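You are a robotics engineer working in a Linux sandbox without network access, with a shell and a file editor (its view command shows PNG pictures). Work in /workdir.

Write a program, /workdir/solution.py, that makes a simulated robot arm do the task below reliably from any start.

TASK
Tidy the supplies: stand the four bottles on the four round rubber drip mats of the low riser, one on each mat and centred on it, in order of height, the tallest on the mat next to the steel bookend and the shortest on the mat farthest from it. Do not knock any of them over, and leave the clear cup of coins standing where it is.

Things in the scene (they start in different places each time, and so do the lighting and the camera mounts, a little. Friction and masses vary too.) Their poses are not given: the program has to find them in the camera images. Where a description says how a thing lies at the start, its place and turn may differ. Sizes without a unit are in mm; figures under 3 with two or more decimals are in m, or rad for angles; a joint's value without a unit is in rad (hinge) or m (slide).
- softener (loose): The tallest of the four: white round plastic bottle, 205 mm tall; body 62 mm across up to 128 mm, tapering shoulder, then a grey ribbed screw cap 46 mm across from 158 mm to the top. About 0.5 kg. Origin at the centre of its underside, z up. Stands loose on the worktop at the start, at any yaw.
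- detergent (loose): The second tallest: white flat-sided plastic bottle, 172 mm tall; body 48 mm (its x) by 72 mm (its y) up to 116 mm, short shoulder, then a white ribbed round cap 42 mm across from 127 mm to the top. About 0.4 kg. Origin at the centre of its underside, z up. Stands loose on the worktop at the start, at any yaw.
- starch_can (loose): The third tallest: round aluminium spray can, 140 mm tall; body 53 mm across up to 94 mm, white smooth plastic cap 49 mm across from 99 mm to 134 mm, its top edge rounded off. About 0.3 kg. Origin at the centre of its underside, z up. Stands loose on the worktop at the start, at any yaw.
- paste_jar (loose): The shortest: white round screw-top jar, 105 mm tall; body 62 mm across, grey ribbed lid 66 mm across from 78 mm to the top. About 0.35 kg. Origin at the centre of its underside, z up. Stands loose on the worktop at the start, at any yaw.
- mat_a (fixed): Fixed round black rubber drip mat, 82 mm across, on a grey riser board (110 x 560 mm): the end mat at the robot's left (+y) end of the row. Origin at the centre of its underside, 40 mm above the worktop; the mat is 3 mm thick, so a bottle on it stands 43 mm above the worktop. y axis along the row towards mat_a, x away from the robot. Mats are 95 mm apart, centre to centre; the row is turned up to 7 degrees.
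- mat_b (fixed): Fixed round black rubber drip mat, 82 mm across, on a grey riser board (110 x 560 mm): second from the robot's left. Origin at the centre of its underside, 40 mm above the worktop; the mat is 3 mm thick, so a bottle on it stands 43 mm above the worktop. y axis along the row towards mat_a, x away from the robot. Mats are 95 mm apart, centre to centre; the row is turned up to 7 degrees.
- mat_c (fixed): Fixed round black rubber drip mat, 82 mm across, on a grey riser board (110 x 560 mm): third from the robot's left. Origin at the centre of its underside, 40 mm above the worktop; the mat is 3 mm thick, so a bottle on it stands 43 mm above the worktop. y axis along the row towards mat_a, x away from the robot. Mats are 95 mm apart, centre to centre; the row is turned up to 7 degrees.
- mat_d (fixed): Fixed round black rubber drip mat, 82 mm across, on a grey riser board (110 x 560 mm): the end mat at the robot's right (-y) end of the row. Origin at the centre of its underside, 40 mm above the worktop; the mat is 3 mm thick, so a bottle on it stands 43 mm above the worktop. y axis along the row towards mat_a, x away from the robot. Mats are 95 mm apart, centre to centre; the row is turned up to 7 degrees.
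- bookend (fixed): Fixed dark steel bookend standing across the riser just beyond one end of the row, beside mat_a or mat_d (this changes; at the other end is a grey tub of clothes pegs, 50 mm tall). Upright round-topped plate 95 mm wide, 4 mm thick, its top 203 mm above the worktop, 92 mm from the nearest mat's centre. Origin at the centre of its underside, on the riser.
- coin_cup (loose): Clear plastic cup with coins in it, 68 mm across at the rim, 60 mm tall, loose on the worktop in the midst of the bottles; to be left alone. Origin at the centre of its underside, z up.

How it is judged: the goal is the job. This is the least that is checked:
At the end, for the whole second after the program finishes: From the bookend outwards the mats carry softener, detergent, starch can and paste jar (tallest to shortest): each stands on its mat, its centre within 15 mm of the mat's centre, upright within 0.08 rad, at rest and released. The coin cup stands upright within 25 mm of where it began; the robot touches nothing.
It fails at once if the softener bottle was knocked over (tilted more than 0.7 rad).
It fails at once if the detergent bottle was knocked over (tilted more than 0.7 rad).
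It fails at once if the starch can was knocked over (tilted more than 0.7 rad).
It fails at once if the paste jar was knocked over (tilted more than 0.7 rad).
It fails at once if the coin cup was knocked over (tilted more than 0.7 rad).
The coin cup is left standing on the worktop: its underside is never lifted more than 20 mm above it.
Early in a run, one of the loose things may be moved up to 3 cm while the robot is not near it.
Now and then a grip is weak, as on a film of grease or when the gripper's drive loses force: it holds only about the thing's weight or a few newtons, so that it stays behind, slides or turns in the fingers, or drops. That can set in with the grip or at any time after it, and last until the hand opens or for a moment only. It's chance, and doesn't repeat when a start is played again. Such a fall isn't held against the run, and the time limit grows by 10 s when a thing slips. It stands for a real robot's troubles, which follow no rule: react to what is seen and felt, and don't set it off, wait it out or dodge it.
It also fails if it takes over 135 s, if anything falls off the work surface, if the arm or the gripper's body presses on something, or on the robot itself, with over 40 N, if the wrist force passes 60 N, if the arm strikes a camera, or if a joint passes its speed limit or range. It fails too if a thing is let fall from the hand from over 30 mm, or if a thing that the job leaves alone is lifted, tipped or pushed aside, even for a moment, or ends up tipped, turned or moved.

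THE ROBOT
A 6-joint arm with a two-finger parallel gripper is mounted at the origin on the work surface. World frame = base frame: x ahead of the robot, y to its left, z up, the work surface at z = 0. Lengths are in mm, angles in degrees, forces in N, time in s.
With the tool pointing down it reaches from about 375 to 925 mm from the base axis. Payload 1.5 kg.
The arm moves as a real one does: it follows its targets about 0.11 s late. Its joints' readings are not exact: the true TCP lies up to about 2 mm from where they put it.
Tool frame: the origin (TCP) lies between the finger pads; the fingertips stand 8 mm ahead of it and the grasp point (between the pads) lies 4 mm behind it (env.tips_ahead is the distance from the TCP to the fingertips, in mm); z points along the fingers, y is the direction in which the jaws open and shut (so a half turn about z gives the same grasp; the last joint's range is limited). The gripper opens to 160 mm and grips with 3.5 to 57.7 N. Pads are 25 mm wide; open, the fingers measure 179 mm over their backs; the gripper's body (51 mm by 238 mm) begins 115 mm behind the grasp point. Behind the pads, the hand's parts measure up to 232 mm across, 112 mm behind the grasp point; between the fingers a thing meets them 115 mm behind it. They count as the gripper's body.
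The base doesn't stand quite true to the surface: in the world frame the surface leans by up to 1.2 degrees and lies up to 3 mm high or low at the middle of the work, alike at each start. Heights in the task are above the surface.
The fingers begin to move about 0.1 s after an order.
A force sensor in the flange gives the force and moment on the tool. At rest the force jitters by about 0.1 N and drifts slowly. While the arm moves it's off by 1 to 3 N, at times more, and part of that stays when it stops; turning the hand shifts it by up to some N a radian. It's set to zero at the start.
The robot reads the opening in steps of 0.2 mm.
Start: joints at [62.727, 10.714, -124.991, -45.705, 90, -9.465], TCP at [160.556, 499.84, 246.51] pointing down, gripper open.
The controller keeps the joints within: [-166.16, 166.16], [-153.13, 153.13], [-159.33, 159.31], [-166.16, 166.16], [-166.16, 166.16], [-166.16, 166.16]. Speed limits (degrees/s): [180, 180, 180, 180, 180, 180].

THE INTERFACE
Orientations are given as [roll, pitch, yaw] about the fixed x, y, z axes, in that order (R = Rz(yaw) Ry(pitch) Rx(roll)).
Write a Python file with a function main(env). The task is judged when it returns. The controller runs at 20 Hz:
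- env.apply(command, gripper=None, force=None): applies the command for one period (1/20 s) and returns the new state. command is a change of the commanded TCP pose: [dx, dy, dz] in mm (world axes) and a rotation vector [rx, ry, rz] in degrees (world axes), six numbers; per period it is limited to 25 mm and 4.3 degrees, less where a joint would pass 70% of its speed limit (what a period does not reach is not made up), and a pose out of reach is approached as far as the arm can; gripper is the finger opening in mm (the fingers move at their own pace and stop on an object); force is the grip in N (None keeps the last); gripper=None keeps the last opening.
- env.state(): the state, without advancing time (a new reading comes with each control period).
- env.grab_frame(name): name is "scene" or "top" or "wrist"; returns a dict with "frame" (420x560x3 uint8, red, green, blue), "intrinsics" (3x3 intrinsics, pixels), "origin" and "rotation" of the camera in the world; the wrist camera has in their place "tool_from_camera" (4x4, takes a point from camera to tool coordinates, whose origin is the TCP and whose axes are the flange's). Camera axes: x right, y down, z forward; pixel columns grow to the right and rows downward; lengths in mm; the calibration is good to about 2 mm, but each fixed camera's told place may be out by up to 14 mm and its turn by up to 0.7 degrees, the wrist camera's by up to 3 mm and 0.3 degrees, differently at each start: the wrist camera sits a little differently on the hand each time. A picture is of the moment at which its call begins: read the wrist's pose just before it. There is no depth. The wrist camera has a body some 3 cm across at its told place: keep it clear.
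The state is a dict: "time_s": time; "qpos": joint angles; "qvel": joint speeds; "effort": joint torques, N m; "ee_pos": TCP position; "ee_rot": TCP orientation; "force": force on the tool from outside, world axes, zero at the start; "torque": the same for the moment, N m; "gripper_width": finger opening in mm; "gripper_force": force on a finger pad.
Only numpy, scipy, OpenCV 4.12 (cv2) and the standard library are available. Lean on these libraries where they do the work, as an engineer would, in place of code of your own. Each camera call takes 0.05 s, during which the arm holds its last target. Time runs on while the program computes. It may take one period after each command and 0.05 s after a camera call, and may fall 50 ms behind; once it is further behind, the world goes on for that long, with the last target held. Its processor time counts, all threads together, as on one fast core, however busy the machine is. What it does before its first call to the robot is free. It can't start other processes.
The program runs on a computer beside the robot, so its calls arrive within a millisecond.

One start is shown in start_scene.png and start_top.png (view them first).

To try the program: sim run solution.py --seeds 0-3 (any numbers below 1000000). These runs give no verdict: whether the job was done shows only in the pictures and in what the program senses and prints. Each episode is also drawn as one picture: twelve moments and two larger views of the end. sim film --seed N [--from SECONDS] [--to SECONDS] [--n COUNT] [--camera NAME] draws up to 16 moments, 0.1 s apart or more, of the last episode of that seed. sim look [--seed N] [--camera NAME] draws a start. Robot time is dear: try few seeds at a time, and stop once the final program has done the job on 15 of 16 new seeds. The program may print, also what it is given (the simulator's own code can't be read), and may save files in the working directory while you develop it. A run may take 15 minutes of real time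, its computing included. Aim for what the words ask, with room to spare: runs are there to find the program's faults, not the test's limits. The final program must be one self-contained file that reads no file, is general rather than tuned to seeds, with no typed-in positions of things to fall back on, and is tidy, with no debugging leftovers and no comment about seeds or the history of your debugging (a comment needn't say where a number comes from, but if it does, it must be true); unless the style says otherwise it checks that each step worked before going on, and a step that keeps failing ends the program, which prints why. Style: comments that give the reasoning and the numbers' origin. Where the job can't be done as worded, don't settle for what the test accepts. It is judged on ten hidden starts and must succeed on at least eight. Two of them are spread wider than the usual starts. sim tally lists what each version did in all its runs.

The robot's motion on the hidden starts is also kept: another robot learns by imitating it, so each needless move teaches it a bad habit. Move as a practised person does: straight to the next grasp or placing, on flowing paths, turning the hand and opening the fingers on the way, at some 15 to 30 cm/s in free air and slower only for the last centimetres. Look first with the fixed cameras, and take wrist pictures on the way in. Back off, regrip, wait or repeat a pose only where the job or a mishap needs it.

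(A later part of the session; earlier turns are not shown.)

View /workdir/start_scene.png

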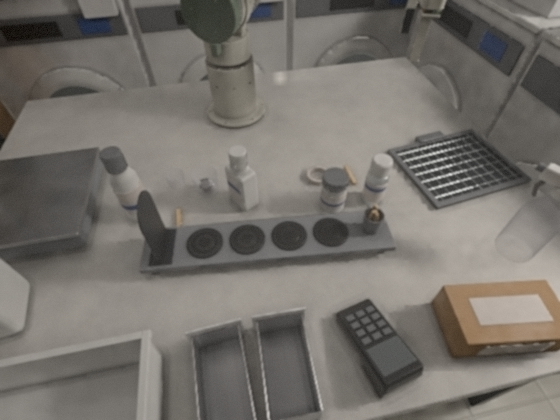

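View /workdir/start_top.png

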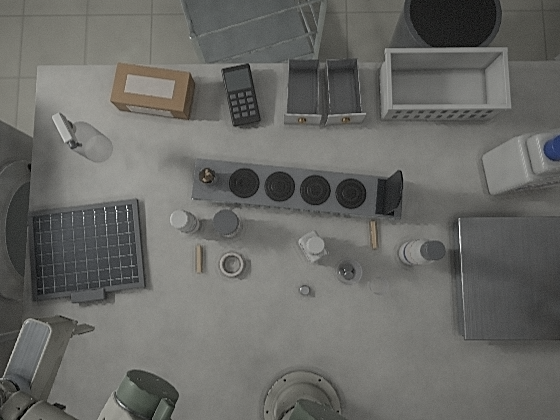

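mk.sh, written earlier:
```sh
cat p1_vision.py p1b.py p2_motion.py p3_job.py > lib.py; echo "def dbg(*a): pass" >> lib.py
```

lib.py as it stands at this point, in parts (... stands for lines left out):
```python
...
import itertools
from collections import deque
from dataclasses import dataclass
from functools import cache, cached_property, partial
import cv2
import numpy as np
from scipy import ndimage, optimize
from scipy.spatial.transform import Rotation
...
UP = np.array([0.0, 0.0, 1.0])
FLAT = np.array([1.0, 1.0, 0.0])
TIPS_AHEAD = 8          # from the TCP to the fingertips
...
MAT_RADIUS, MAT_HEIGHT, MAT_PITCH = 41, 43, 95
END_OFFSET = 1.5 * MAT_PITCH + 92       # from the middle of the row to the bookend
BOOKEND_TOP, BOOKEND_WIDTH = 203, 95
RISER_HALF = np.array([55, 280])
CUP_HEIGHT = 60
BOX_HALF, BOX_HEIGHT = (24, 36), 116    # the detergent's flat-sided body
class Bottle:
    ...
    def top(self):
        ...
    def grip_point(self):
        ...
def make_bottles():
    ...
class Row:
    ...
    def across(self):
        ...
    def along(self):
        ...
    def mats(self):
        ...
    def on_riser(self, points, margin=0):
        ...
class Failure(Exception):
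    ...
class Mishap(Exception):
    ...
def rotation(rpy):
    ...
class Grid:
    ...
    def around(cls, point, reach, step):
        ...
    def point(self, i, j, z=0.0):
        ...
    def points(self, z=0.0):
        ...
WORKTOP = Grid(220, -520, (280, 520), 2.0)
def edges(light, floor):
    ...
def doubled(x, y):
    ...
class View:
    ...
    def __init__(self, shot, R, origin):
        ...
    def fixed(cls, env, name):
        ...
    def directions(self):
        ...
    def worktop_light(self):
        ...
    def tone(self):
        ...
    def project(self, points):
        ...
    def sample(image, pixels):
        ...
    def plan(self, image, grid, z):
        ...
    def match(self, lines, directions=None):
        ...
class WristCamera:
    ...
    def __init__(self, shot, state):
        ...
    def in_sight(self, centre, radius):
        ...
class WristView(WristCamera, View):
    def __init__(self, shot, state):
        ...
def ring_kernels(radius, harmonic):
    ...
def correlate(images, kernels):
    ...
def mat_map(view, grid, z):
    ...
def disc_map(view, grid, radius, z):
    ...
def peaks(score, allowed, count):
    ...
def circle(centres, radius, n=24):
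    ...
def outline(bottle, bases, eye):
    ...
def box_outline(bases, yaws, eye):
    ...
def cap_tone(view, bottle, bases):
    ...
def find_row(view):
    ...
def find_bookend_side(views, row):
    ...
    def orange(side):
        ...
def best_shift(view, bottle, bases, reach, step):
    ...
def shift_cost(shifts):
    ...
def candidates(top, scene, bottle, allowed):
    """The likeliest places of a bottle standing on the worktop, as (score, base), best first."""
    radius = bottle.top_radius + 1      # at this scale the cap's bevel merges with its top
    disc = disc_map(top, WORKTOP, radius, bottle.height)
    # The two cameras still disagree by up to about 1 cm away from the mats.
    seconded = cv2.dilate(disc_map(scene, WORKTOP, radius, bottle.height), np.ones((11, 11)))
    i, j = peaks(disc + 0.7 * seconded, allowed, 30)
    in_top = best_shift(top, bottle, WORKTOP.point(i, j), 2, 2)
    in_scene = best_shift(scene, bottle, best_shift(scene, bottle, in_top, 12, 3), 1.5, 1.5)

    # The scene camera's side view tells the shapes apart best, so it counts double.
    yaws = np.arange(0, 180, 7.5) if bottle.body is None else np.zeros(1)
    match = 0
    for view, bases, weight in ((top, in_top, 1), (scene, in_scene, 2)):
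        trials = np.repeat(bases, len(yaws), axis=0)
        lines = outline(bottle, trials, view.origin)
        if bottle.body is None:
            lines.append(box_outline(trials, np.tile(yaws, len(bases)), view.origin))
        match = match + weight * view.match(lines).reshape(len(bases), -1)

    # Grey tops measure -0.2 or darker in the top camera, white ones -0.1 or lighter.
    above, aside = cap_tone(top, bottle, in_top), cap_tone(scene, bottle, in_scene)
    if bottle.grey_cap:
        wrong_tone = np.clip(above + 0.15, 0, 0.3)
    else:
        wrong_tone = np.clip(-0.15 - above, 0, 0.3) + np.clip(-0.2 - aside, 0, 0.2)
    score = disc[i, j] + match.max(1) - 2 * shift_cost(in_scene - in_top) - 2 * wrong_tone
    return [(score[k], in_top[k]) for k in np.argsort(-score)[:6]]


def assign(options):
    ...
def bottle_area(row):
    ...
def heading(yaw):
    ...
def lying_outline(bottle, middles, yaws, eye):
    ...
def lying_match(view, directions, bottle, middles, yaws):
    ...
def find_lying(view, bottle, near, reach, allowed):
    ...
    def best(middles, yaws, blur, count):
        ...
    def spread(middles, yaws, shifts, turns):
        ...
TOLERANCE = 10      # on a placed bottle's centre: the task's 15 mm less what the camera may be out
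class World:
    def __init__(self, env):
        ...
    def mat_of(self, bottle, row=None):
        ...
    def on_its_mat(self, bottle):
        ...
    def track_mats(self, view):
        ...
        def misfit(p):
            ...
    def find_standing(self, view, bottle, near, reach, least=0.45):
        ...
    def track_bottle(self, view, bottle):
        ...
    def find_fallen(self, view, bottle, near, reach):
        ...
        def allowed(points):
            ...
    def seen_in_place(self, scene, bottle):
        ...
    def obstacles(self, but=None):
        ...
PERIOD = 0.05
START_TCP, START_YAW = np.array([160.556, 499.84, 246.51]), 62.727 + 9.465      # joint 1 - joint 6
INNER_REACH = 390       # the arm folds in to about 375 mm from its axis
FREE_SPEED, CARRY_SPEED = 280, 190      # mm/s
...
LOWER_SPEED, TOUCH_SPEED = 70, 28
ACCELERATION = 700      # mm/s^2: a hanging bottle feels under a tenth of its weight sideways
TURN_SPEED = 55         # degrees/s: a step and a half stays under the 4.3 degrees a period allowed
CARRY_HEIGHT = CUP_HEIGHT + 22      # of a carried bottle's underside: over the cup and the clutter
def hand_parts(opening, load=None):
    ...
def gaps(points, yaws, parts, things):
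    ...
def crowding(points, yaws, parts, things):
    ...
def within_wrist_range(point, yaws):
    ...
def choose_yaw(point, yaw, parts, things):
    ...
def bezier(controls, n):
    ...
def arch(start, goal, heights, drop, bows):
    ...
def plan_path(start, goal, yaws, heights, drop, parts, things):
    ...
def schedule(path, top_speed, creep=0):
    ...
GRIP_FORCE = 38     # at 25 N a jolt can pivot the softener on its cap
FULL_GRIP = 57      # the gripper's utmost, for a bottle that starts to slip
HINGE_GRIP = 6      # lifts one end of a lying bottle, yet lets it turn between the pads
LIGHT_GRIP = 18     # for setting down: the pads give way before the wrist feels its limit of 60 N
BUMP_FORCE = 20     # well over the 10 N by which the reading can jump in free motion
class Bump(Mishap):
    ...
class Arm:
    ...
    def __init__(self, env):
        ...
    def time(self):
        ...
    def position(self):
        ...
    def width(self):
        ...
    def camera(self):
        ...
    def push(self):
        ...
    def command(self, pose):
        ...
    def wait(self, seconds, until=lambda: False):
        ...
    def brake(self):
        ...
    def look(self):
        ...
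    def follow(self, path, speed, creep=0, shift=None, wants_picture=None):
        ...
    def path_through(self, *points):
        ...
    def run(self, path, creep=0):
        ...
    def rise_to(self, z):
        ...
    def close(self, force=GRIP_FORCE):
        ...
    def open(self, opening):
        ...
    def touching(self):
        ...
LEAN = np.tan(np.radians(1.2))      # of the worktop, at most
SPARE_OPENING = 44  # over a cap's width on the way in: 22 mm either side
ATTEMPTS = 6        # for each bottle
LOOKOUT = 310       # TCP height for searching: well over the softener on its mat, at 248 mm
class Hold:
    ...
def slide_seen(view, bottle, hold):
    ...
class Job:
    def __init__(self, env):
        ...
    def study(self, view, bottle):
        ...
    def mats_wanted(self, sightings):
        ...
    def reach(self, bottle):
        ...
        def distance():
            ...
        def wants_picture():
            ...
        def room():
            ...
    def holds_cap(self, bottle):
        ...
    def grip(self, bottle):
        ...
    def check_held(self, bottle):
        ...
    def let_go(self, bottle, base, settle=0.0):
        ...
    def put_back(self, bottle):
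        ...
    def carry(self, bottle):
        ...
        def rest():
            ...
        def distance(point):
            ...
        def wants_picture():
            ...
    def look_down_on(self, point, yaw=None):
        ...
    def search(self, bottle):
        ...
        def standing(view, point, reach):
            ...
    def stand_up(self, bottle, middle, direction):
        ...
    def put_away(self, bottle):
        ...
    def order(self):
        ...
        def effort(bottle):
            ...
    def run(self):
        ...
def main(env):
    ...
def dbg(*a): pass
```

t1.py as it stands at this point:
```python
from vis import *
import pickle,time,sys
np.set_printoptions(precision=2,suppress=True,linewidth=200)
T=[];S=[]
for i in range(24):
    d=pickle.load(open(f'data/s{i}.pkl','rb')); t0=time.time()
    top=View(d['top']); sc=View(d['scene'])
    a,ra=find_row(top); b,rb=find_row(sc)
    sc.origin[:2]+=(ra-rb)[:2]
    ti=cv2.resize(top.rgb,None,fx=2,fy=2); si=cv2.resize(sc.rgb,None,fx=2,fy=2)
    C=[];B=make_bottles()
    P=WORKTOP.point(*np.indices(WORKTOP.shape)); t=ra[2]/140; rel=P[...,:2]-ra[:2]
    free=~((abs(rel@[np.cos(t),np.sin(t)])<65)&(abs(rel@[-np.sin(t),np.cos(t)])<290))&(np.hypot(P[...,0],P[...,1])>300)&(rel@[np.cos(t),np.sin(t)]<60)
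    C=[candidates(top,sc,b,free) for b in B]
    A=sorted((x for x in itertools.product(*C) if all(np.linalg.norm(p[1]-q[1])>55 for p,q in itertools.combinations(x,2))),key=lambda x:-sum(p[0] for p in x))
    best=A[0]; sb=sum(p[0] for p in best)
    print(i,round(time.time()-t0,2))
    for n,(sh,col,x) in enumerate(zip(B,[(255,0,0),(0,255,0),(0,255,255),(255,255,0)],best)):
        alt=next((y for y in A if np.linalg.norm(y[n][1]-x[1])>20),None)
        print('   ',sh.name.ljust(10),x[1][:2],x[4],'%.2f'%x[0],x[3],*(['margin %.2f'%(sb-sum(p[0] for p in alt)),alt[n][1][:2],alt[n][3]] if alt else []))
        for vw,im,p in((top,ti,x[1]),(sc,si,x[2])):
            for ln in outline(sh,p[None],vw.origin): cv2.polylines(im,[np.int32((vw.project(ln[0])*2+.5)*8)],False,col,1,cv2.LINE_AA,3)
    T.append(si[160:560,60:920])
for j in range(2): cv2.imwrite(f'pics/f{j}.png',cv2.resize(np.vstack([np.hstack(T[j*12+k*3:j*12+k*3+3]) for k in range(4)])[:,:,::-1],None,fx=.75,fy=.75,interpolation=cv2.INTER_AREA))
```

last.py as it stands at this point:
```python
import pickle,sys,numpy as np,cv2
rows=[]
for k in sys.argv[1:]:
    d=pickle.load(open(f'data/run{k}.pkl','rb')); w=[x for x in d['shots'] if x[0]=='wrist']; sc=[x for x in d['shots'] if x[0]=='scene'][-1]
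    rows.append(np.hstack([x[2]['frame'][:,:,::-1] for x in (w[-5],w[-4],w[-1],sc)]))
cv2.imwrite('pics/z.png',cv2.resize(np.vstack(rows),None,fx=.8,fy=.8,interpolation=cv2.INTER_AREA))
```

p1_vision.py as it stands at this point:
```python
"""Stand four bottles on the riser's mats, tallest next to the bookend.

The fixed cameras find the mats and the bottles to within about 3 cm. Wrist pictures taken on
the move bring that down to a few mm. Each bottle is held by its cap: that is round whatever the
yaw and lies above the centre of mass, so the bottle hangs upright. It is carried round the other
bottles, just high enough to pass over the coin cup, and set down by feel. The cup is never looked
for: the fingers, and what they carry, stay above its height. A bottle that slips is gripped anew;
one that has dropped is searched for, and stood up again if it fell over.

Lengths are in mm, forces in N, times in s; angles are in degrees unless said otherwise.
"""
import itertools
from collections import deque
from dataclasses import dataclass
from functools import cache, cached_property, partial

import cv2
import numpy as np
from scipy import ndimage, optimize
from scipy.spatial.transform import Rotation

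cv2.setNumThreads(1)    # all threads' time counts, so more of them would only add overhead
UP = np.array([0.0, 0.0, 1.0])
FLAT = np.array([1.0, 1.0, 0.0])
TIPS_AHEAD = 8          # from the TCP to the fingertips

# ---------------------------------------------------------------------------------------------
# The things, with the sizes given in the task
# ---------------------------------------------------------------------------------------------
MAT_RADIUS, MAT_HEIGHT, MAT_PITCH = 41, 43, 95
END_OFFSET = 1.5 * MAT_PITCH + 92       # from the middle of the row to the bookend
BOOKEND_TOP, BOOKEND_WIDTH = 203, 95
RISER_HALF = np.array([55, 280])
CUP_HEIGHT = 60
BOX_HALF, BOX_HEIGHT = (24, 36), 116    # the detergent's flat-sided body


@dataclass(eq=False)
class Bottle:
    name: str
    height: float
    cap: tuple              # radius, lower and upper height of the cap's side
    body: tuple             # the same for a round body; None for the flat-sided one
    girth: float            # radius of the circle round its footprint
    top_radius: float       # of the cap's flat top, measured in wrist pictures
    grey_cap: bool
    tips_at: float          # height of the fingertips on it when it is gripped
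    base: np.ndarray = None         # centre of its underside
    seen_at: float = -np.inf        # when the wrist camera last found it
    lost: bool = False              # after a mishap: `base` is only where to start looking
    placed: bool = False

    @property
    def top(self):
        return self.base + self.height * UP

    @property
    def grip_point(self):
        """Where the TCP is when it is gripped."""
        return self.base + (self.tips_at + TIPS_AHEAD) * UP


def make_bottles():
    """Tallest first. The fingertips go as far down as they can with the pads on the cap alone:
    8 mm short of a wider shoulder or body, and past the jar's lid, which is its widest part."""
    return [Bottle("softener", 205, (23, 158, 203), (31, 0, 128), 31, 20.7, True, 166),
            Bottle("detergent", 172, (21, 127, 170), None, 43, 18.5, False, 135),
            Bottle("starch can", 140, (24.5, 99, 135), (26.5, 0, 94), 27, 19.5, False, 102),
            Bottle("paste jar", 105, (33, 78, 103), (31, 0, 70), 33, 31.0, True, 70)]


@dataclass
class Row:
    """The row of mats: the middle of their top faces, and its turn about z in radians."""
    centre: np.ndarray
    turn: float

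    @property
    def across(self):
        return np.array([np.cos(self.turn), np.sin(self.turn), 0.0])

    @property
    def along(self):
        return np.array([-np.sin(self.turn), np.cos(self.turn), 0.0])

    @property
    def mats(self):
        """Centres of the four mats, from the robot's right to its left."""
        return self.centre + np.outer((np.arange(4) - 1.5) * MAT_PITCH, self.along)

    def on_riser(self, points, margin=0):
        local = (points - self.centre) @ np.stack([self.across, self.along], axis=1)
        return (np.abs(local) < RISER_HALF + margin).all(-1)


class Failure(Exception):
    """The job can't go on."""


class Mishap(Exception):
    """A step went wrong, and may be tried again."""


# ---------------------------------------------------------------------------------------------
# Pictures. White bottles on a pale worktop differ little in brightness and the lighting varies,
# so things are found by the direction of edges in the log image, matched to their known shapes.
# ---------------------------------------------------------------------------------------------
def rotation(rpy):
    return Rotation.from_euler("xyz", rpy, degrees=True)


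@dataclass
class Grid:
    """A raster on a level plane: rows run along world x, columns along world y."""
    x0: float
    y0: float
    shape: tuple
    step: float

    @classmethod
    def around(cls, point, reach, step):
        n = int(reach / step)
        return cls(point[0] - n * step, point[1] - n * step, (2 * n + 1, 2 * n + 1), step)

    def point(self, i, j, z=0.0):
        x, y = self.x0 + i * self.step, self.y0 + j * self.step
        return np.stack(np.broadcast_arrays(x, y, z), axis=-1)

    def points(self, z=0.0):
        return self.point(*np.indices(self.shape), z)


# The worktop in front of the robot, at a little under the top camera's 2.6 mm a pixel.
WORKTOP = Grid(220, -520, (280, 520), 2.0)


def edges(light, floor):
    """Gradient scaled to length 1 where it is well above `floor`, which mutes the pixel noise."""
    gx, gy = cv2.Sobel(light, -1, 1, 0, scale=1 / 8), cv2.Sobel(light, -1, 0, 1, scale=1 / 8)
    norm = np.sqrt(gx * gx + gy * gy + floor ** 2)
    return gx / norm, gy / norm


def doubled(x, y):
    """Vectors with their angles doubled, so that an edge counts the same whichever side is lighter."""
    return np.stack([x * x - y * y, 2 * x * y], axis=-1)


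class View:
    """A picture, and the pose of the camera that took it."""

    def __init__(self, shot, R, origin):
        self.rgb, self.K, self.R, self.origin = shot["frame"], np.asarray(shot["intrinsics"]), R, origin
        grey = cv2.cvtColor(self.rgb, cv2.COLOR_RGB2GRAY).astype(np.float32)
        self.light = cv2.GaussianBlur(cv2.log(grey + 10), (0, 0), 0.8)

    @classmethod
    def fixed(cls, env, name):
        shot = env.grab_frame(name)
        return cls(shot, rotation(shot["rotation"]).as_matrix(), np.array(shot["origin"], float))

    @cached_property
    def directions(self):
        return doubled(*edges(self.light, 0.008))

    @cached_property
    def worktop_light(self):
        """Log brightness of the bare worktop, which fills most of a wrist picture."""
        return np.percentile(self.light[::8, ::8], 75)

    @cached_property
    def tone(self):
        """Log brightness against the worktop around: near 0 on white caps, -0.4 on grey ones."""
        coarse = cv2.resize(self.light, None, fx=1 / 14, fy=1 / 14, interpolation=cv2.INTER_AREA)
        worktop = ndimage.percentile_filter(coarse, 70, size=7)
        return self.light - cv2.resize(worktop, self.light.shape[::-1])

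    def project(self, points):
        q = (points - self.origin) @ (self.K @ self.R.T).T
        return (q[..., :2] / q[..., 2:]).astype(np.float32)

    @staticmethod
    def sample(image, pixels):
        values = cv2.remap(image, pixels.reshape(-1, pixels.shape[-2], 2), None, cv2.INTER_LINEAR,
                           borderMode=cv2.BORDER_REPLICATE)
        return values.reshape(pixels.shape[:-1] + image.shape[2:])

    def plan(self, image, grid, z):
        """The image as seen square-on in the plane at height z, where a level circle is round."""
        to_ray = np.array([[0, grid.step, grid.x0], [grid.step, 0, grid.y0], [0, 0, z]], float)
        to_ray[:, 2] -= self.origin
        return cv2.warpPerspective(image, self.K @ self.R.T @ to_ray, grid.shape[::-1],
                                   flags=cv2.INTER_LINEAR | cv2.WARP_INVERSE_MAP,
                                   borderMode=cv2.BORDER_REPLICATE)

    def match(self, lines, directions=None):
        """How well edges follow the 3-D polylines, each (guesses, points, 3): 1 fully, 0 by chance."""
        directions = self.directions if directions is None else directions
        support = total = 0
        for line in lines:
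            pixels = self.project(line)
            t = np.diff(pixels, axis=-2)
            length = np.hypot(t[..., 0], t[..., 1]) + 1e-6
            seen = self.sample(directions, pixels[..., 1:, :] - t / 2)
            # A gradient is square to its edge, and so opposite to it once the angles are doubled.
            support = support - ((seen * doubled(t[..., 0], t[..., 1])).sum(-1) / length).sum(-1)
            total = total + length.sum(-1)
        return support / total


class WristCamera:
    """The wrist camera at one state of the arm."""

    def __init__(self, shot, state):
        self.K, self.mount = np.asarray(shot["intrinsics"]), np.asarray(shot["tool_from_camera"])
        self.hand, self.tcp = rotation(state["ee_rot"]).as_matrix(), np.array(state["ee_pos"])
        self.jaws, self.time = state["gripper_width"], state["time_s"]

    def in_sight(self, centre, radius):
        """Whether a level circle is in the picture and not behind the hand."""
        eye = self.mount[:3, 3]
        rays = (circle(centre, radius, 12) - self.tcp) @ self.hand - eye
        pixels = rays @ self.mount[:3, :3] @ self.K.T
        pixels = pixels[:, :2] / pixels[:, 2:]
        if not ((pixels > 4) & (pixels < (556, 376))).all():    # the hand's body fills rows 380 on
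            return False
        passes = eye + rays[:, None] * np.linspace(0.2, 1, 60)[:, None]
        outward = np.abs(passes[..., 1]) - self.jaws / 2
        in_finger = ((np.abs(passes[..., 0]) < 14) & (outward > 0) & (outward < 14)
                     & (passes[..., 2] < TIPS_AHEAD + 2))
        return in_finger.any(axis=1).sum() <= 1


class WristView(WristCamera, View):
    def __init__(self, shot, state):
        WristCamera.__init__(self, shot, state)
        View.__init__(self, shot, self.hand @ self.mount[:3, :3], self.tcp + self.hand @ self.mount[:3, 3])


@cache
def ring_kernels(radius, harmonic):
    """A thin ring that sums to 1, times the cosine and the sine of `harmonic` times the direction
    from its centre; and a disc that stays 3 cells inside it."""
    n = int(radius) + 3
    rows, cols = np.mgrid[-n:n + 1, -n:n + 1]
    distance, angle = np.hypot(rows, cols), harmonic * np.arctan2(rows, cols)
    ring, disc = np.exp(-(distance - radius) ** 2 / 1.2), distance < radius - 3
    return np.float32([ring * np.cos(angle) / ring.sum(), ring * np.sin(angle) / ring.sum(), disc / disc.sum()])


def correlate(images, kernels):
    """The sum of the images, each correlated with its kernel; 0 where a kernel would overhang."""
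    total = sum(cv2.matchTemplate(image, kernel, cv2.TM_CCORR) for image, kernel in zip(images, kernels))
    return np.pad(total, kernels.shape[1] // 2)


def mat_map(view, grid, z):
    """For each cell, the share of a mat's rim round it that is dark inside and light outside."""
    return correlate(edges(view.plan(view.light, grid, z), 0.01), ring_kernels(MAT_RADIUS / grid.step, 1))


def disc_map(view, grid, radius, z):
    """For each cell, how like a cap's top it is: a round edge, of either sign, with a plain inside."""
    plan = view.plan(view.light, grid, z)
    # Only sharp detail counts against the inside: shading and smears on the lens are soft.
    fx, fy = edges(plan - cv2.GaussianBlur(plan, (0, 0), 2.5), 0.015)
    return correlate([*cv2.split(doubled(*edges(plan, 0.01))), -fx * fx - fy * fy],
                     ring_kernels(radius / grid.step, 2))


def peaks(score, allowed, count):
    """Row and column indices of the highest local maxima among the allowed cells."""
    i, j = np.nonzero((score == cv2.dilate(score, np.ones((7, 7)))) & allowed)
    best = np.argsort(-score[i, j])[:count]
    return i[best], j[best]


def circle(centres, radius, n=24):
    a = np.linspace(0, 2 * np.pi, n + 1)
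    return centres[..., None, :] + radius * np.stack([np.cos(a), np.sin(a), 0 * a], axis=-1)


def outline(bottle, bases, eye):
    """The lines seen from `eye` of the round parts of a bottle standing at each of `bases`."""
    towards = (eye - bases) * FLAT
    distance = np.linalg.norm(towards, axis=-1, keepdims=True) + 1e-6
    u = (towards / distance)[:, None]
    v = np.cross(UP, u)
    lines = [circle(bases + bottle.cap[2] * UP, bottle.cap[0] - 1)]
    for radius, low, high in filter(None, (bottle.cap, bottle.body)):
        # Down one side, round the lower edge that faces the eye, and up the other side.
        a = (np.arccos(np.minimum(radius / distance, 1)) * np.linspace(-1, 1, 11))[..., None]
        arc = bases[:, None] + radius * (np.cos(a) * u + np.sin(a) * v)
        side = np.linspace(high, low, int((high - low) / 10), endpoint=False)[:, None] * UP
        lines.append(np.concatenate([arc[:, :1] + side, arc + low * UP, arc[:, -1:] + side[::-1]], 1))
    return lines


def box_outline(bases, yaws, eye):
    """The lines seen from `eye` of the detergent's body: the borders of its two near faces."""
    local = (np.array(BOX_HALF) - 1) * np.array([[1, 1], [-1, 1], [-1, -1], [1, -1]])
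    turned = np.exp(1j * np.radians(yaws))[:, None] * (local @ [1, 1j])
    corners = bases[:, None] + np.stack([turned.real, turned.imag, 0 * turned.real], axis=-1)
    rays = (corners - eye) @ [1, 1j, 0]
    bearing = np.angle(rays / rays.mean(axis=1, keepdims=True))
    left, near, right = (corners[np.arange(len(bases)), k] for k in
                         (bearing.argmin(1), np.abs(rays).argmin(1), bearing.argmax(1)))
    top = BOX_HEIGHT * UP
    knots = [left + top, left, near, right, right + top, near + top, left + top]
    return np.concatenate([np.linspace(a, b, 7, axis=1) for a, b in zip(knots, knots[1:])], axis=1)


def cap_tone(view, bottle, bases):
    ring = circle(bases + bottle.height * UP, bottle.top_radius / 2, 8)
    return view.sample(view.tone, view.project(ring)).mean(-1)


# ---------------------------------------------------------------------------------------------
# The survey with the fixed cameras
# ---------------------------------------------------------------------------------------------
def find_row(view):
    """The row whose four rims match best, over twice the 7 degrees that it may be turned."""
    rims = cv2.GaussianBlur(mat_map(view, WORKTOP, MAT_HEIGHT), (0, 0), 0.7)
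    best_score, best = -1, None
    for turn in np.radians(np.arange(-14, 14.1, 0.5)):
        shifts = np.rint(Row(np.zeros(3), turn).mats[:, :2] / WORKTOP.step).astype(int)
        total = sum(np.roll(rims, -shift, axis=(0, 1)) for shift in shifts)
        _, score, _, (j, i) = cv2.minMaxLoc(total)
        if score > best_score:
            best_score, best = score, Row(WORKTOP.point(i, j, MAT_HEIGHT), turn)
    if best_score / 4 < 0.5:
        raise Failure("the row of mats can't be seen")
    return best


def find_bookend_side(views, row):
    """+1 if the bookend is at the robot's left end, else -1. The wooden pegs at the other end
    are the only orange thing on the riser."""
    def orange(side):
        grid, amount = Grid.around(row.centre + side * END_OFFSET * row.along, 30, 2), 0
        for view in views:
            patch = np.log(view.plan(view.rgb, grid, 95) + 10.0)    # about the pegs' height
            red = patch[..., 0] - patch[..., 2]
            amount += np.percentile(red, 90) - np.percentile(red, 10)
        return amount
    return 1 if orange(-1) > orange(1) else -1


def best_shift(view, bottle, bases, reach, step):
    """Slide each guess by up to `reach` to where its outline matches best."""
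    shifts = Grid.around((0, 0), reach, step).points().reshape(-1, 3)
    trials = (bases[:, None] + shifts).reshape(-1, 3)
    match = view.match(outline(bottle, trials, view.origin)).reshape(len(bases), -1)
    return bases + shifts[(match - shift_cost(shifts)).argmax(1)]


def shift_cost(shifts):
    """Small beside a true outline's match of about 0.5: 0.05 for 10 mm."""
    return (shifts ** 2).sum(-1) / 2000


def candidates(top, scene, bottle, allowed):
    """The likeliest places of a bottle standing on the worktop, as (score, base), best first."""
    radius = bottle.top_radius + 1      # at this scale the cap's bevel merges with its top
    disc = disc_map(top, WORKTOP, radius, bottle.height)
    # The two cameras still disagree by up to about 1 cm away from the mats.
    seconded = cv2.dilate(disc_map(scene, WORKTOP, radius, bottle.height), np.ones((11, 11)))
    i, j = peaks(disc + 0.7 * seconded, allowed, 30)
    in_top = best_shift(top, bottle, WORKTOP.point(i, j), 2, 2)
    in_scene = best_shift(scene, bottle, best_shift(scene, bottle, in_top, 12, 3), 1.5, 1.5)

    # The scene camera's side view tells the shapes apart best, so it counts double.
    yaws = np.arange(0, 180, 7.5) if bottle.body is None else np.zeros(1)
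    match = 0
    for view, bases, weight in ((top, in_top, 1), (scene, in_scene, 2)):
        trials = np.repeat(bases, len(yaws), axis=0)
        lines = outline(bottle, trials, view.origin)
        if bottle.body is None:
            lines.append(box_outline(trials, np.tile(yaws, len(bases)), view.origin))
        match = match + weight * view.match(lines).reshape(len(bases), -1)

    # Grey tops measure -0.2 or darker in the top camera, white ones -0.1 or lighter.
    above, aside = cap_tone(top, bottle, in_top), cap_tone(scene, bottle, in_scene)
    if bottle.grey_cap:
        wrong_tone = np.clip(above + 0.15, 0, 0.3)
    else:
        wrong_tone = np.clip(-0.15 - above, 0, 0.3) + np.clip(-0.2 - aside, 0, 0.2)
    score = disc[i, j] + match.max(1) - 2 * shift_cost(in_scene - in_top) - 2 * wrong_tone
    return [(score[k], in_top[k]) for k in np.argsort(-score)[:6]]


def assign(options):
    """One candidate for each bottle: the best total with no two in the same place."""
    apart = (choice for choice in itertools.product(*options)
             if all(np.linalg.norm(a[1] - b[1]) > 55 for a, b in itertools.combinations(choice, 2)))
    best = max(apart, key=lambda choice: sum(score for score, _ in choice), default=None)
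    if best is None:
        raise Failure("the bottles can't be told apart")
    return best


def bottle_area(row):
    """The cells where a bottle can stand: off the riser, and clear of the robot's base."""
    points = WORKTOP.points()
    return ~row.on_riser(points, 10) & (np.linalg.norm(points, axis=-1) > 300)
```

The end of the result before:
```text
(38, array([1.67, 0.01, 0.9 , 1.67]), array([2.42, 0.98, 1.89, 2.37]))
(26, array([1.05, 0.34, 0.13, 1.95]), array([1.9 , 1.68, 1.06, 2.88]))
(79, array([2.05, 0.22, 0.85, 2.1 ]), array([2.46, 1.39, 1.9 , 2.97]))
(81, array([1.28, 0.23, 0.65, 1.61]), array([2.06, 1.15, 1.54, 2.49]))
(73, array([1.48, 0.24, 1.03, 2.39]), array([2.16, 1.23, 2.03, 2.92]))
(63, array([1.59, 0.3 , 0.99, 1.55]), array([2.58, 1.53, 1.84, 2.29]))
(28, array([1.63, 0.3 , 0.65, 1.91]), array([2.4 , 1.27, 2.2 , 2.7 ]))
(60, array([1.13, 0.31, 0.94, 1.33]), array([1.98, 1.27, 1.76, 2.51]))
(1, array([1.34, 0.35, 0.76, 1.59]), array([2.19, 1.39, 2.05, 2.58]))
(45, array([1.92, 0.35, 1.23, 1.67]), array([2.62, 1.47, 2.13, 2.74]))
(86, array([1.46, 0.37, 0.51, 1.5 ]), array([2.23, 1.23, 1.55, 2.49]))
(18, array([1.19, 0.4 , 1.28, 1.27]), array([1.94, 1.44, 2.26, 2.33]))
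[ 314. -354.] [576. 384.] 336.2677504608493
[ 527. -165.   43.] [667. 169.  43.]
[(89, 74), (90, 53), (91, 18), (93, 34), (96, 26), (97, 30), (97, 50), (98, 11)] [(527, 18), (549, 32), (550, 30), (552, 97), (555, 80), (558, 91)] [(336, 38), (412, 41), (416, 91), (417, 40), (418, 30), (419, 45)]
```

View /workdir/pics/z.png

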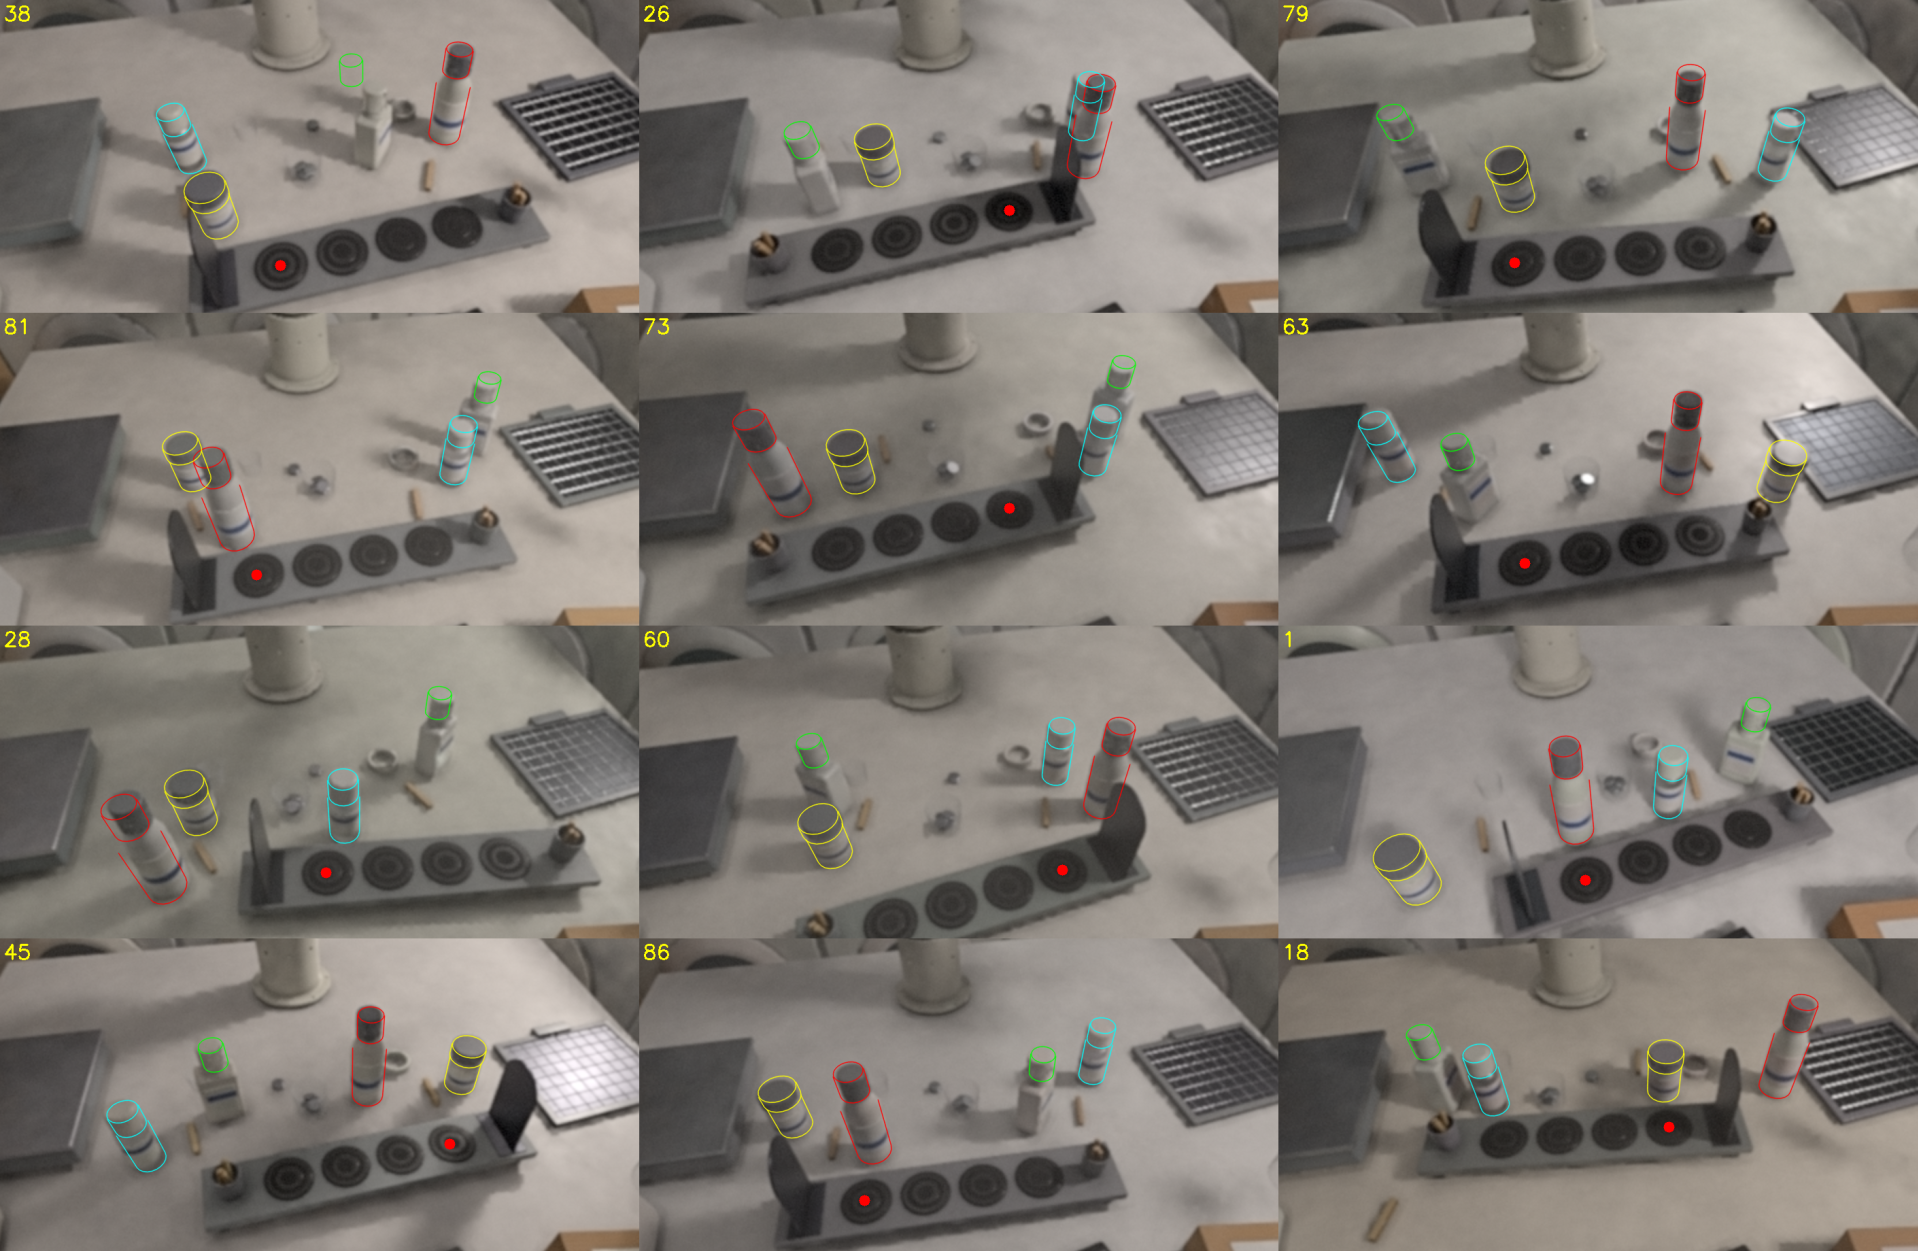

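```bash
cd /workdir; cat > t7.py <<'E'
import lib,re
from lib import *
import pickle
np.set_printoptions(precision=2,suppress=True,linewidth=200)
src=open('lib.py').read().replace("    return [(score[k], in_top[k])","    if bottle.body is None:\n        for k in np.argsort(-score)[:5]: print(in_top[k],in_scene[k]-in_top[k],np.array([score[k],disc[i,j][k],match.max(1)[k],above[k],aside[k]]))\n    return [(score[k], in_top[k])")
g={'__name__':'lib'}; exec(src,g); T=[]
for i in (38,79,81,73):
    d=pickle.load(open(f'data/s{i}.pkl','rb')); print(i)
    class E: grab_frame=staticmethod(lambda n:d[n])
    w=g['World'](E)
    p=w.bottles[1].base if i!=38 else np.array([410,150,0.])
    T.append(np.vstack([cv2.resize(cv2.getRectSubPix(d[n]['frame'],(80,80),tuple(map(float,View.fixed(E,n).project(p+110*UP)))),None,fx=5,fy=5,interpolation=cv2.INTER_CUBIC) for n in('top','scene')]))
cv2.imwrite('pics/z.png',np.hstack(T)[:,:,::-1])
E
python3 t7.py
```

View /workdir/pics/z.png

```text
38
[ 346. -230.    0.] [13.5  1.5  0. ] [ 1.14  0.37  0.96 -0.   -0.01]
[324.  90.   0.] [-4.5 -4.5  0. ] [ 0.98  0.17  0.85  0.07 -0.  ]
[406. 116.   0.] [0.  1.5 0. ] [ 0.96  0.19  0.77 -0.03  0.  ]
[342. 288.   0.] [3.  4.5 0. ] [ 0.91  0.09  1.25  0.   -0.47]
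[378. -14.   0.] [-1.5  4.5  0. ] [ 0.74  0.25  0.51  0.01 -0.05]
79
[490. 340.   0.] [-1.5  0.   0. ] [1.57 0.49 1.08 0.04 0.01]
[ 382. -296.    0.] [ 6.  10.5  0. ] [1.39 0.34 1.19 0.06 0.05]
[534. 304.   0.] [6. 6. 0.] [ 1.17  0.11  1.13 -0.    0.02]
[542. 316.   0.] [-3.  -4.5  0. ] [ 1.12 -0.    1.15 -0.    0.02]
[ 562. -452.    0.] [1.5 1.5 0. ] [ 0.83  0.2   0.64  0.07 -0.14]
81
[354. 336.   0.] [ 10.5 -10.5   0. ] [1.15 0.28 1.09 0.03 0.04]
[486. 226.   0.] [-7.5 12.   0. ] [0.92 0.07 1.05 0.04 0.05]
[ 474. -292.    0.] [ 4.5 -1.5  0. ] [ 0.79  0.13  0.68  0.13 -0.14]
[ 342. -322.    0.] [ 4.5 10.5  0. ] [0.78 0.26 0.65 0.1  0.02]
[ 348. -306.    0.] [-1.5 -4.5  0. ] [0.76 0.15 0.63 0.12 0.02]
73
[354. 314.   0.] [ 7.5 -4.5  0. ] [ 1.23  0.2   1.11  0.02 -0.01]
[440. 254.   0.] [-1.5 -4.5  0. ] [ 1.22  0.53  1.11  0.04 -0.48]
[ 406. -322.    0.] [9. 0. 0.] [ 1.17  0.22  1.03  0.03 -0.18]
[484. 226.   0.] [-4.5  7.5  0. ] [1.15 0.16 1.06 0.   0.  ]
[422. 136.   0.] [10.5  6.   0. ] [ 0.99  0.34  0.79 -0.12  0.01]
```

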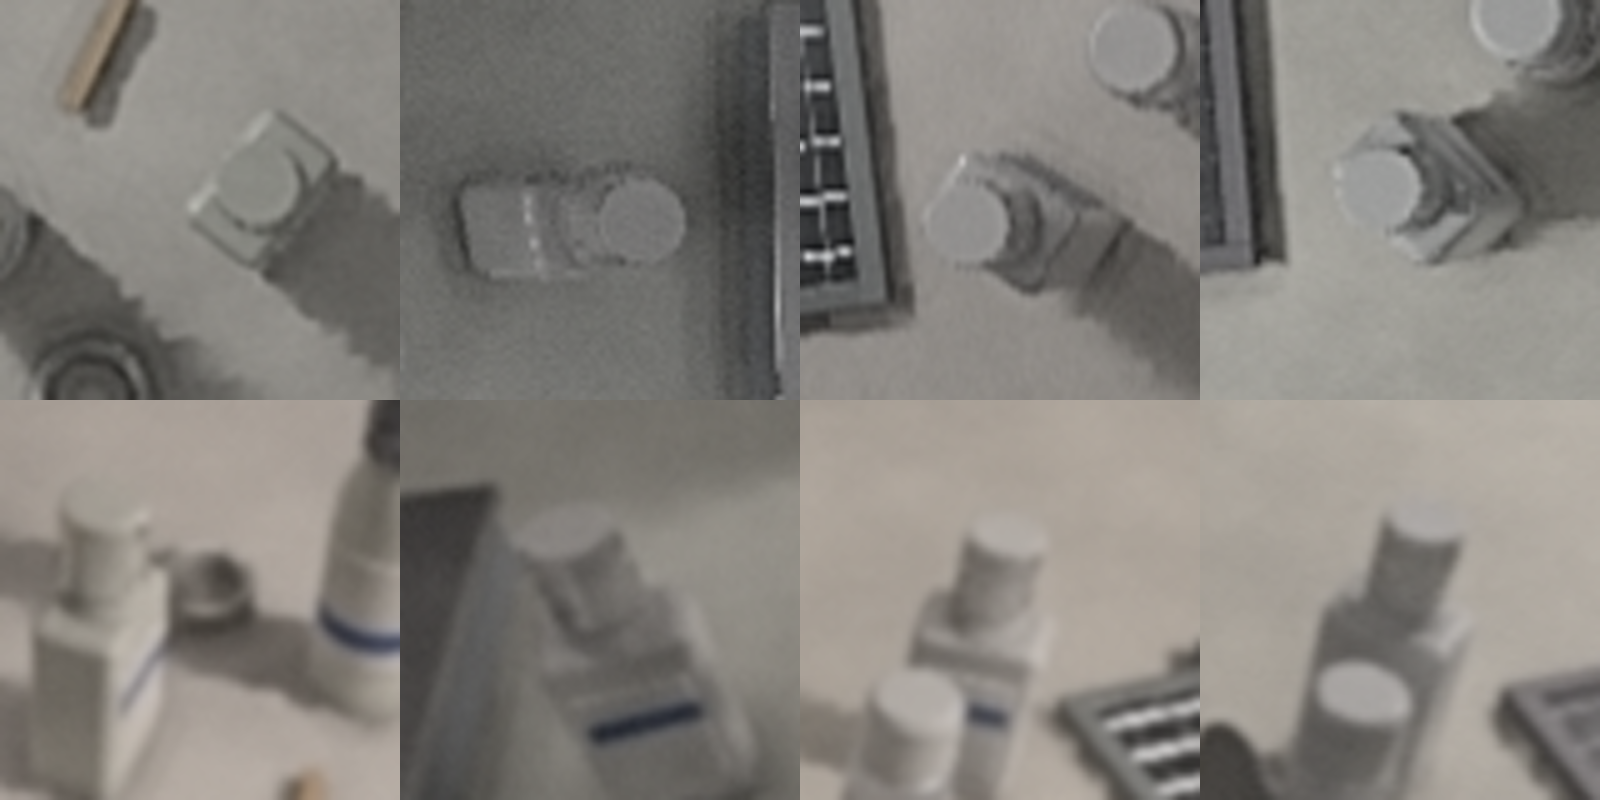

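```bash
cd /workdir; python3 - <<'E'
s=open('p1_vision.py').read()
s=s.replace('''body: the borders of its two near faces."""''','''body: its two near faces and its upper edges."""''')
s=s.replace('''    left, near, right = (corners[np.arange(len(bases)), k] for k in
                         (bearing.argmin(1), np.abs(rays).argmin(1), bearing.argmax(1)))
    top = BOX_HEIGHT * UP
    knots = [left + top, left, near, right, right + top, near + top, left + top]
    return np.concatenate([np.linspace(a, b, 7, axis=1) for a, b in zip(knots, knots[1:])], axis=1)
''','''    left, near, right = (corners[np.arange(len(bases)), k] for k in
                         (bearing.argmin(1), np.abs(rays).argmin(1), bearing.argmax(1)))
    top = BOX_HEIGHT * UP
    chains = [left + top, left, near, right, right + top], [corners[:, k % 4] + top for k in range(5)]
    return [np.concatenate([np.linspace(a, b, 7, axis=1) for a, b in zip(chain, chain[1:])], axis=1)
            for chain in chains]
''').replace("body: its two near faces and its upper edges","body: its flanks, foot and shoulder")
s=s.replace("lines.append(box_outline(trials, np.tile(yaws, len(bases)), view.origin))","lines += box_outline(trials, np.tile(yaws, len(bases)), view.origin)")
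s=s.replace("off the riser, and clear of the robot's base.","off the riser, and not well inside the arm's 375 mm.").replace("axis=-1) > 300)","axis=-1) > 350)")
open('p1_vision.py','w').write(s)
E
sh mk.sh; python3 t6.py; python3 t7.py | head -6
```

```text
(79, array([1.93, 0.09, 0.84, 2.1 ]), array([2.46, 1.22, 1.9 , 2.97]))
(26, array([1.07, 0.37, 0.13, 1.95]), array([1.9 , 1.57, 1.06, 2.88]))
(73, array([1.48, 0.15, 1.01, 2.39]), array([2.16, 1.06, 2.03, 2.92]))
(38, array([1.67, 0.2 , 1.07, 1.7 ]), array([2.42, 0.97, 1.89, 2.37]))
(81, array([1.28, 0.23, 0.65, 1.61]), array([2.06, 1.05, 1.54, 2.49]))
(28, array([1.63, 0.25, 0.58, 1.91]), array([2.4 , 1.18, 2.2 , 2.7 ]))
(83, array([1.19, 0.33, 1.16, 1.96]), array([2.06, 1.41, 2.54, 2.68]))
(63, array([1.59, 0.34, 0.99, 1.55]), array([2.58, 1.37, 1.84, 2.29]))
(4, array([1.39, 0.36, 0.59, 2.01]), array([2.36, 1.3 , 1.79, 2.61]))
(100, array([1.61, 0.37, 1.04, 1.97]), array([2.16, 1.29, 1.87, 2.85]))
(18, array([1.19, 0.37, 1.19, 1.27]), array([1.94, 1.27, 2.26, 2.33]))
(57, array([1.56, 0.38, 1.2 , 1.7 ]), array([2.33, 1.13, 2.13, 2.68]))
[ 314. -354.] [576. 384.] 412.31056256176606
[ 527. -165.   43.] [667. 169.  43.]
[(89, 74), (90, 53), (91, 18), (93, 34), (96, 26), (97, 30), (97, 50), (98, 11)] [(527, 18), (549, 32), (550, 30), (552, 97), (555, 80), (558, 91)] [(412, 41), (416, 91), (417, 40), (418, 30), (419, 45), (420, 38)]
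38
[406. 116.   0.] [0.  1.5 0. ] [ 0.97  0.19  0.78 -0.03  0.  ]
[ 346. -230.    0.] [13.5  1.5  0. ] [ 0.97  0.37  0.79 -0.   -0.01]
[378. -14.   0.] [-1.5  4.5  0. ] [ 0.77  0.25  0.54  0.01 -0.05]
[342. 288.   0.] [3.  4.5 0. ] [ 0.6   0.09  0.94  0.   -0.47]
[ 408. -274.    0.] [0.  7.5 0. ] [ 0.6   0.28  0.39 -0.16 -0.01]
```

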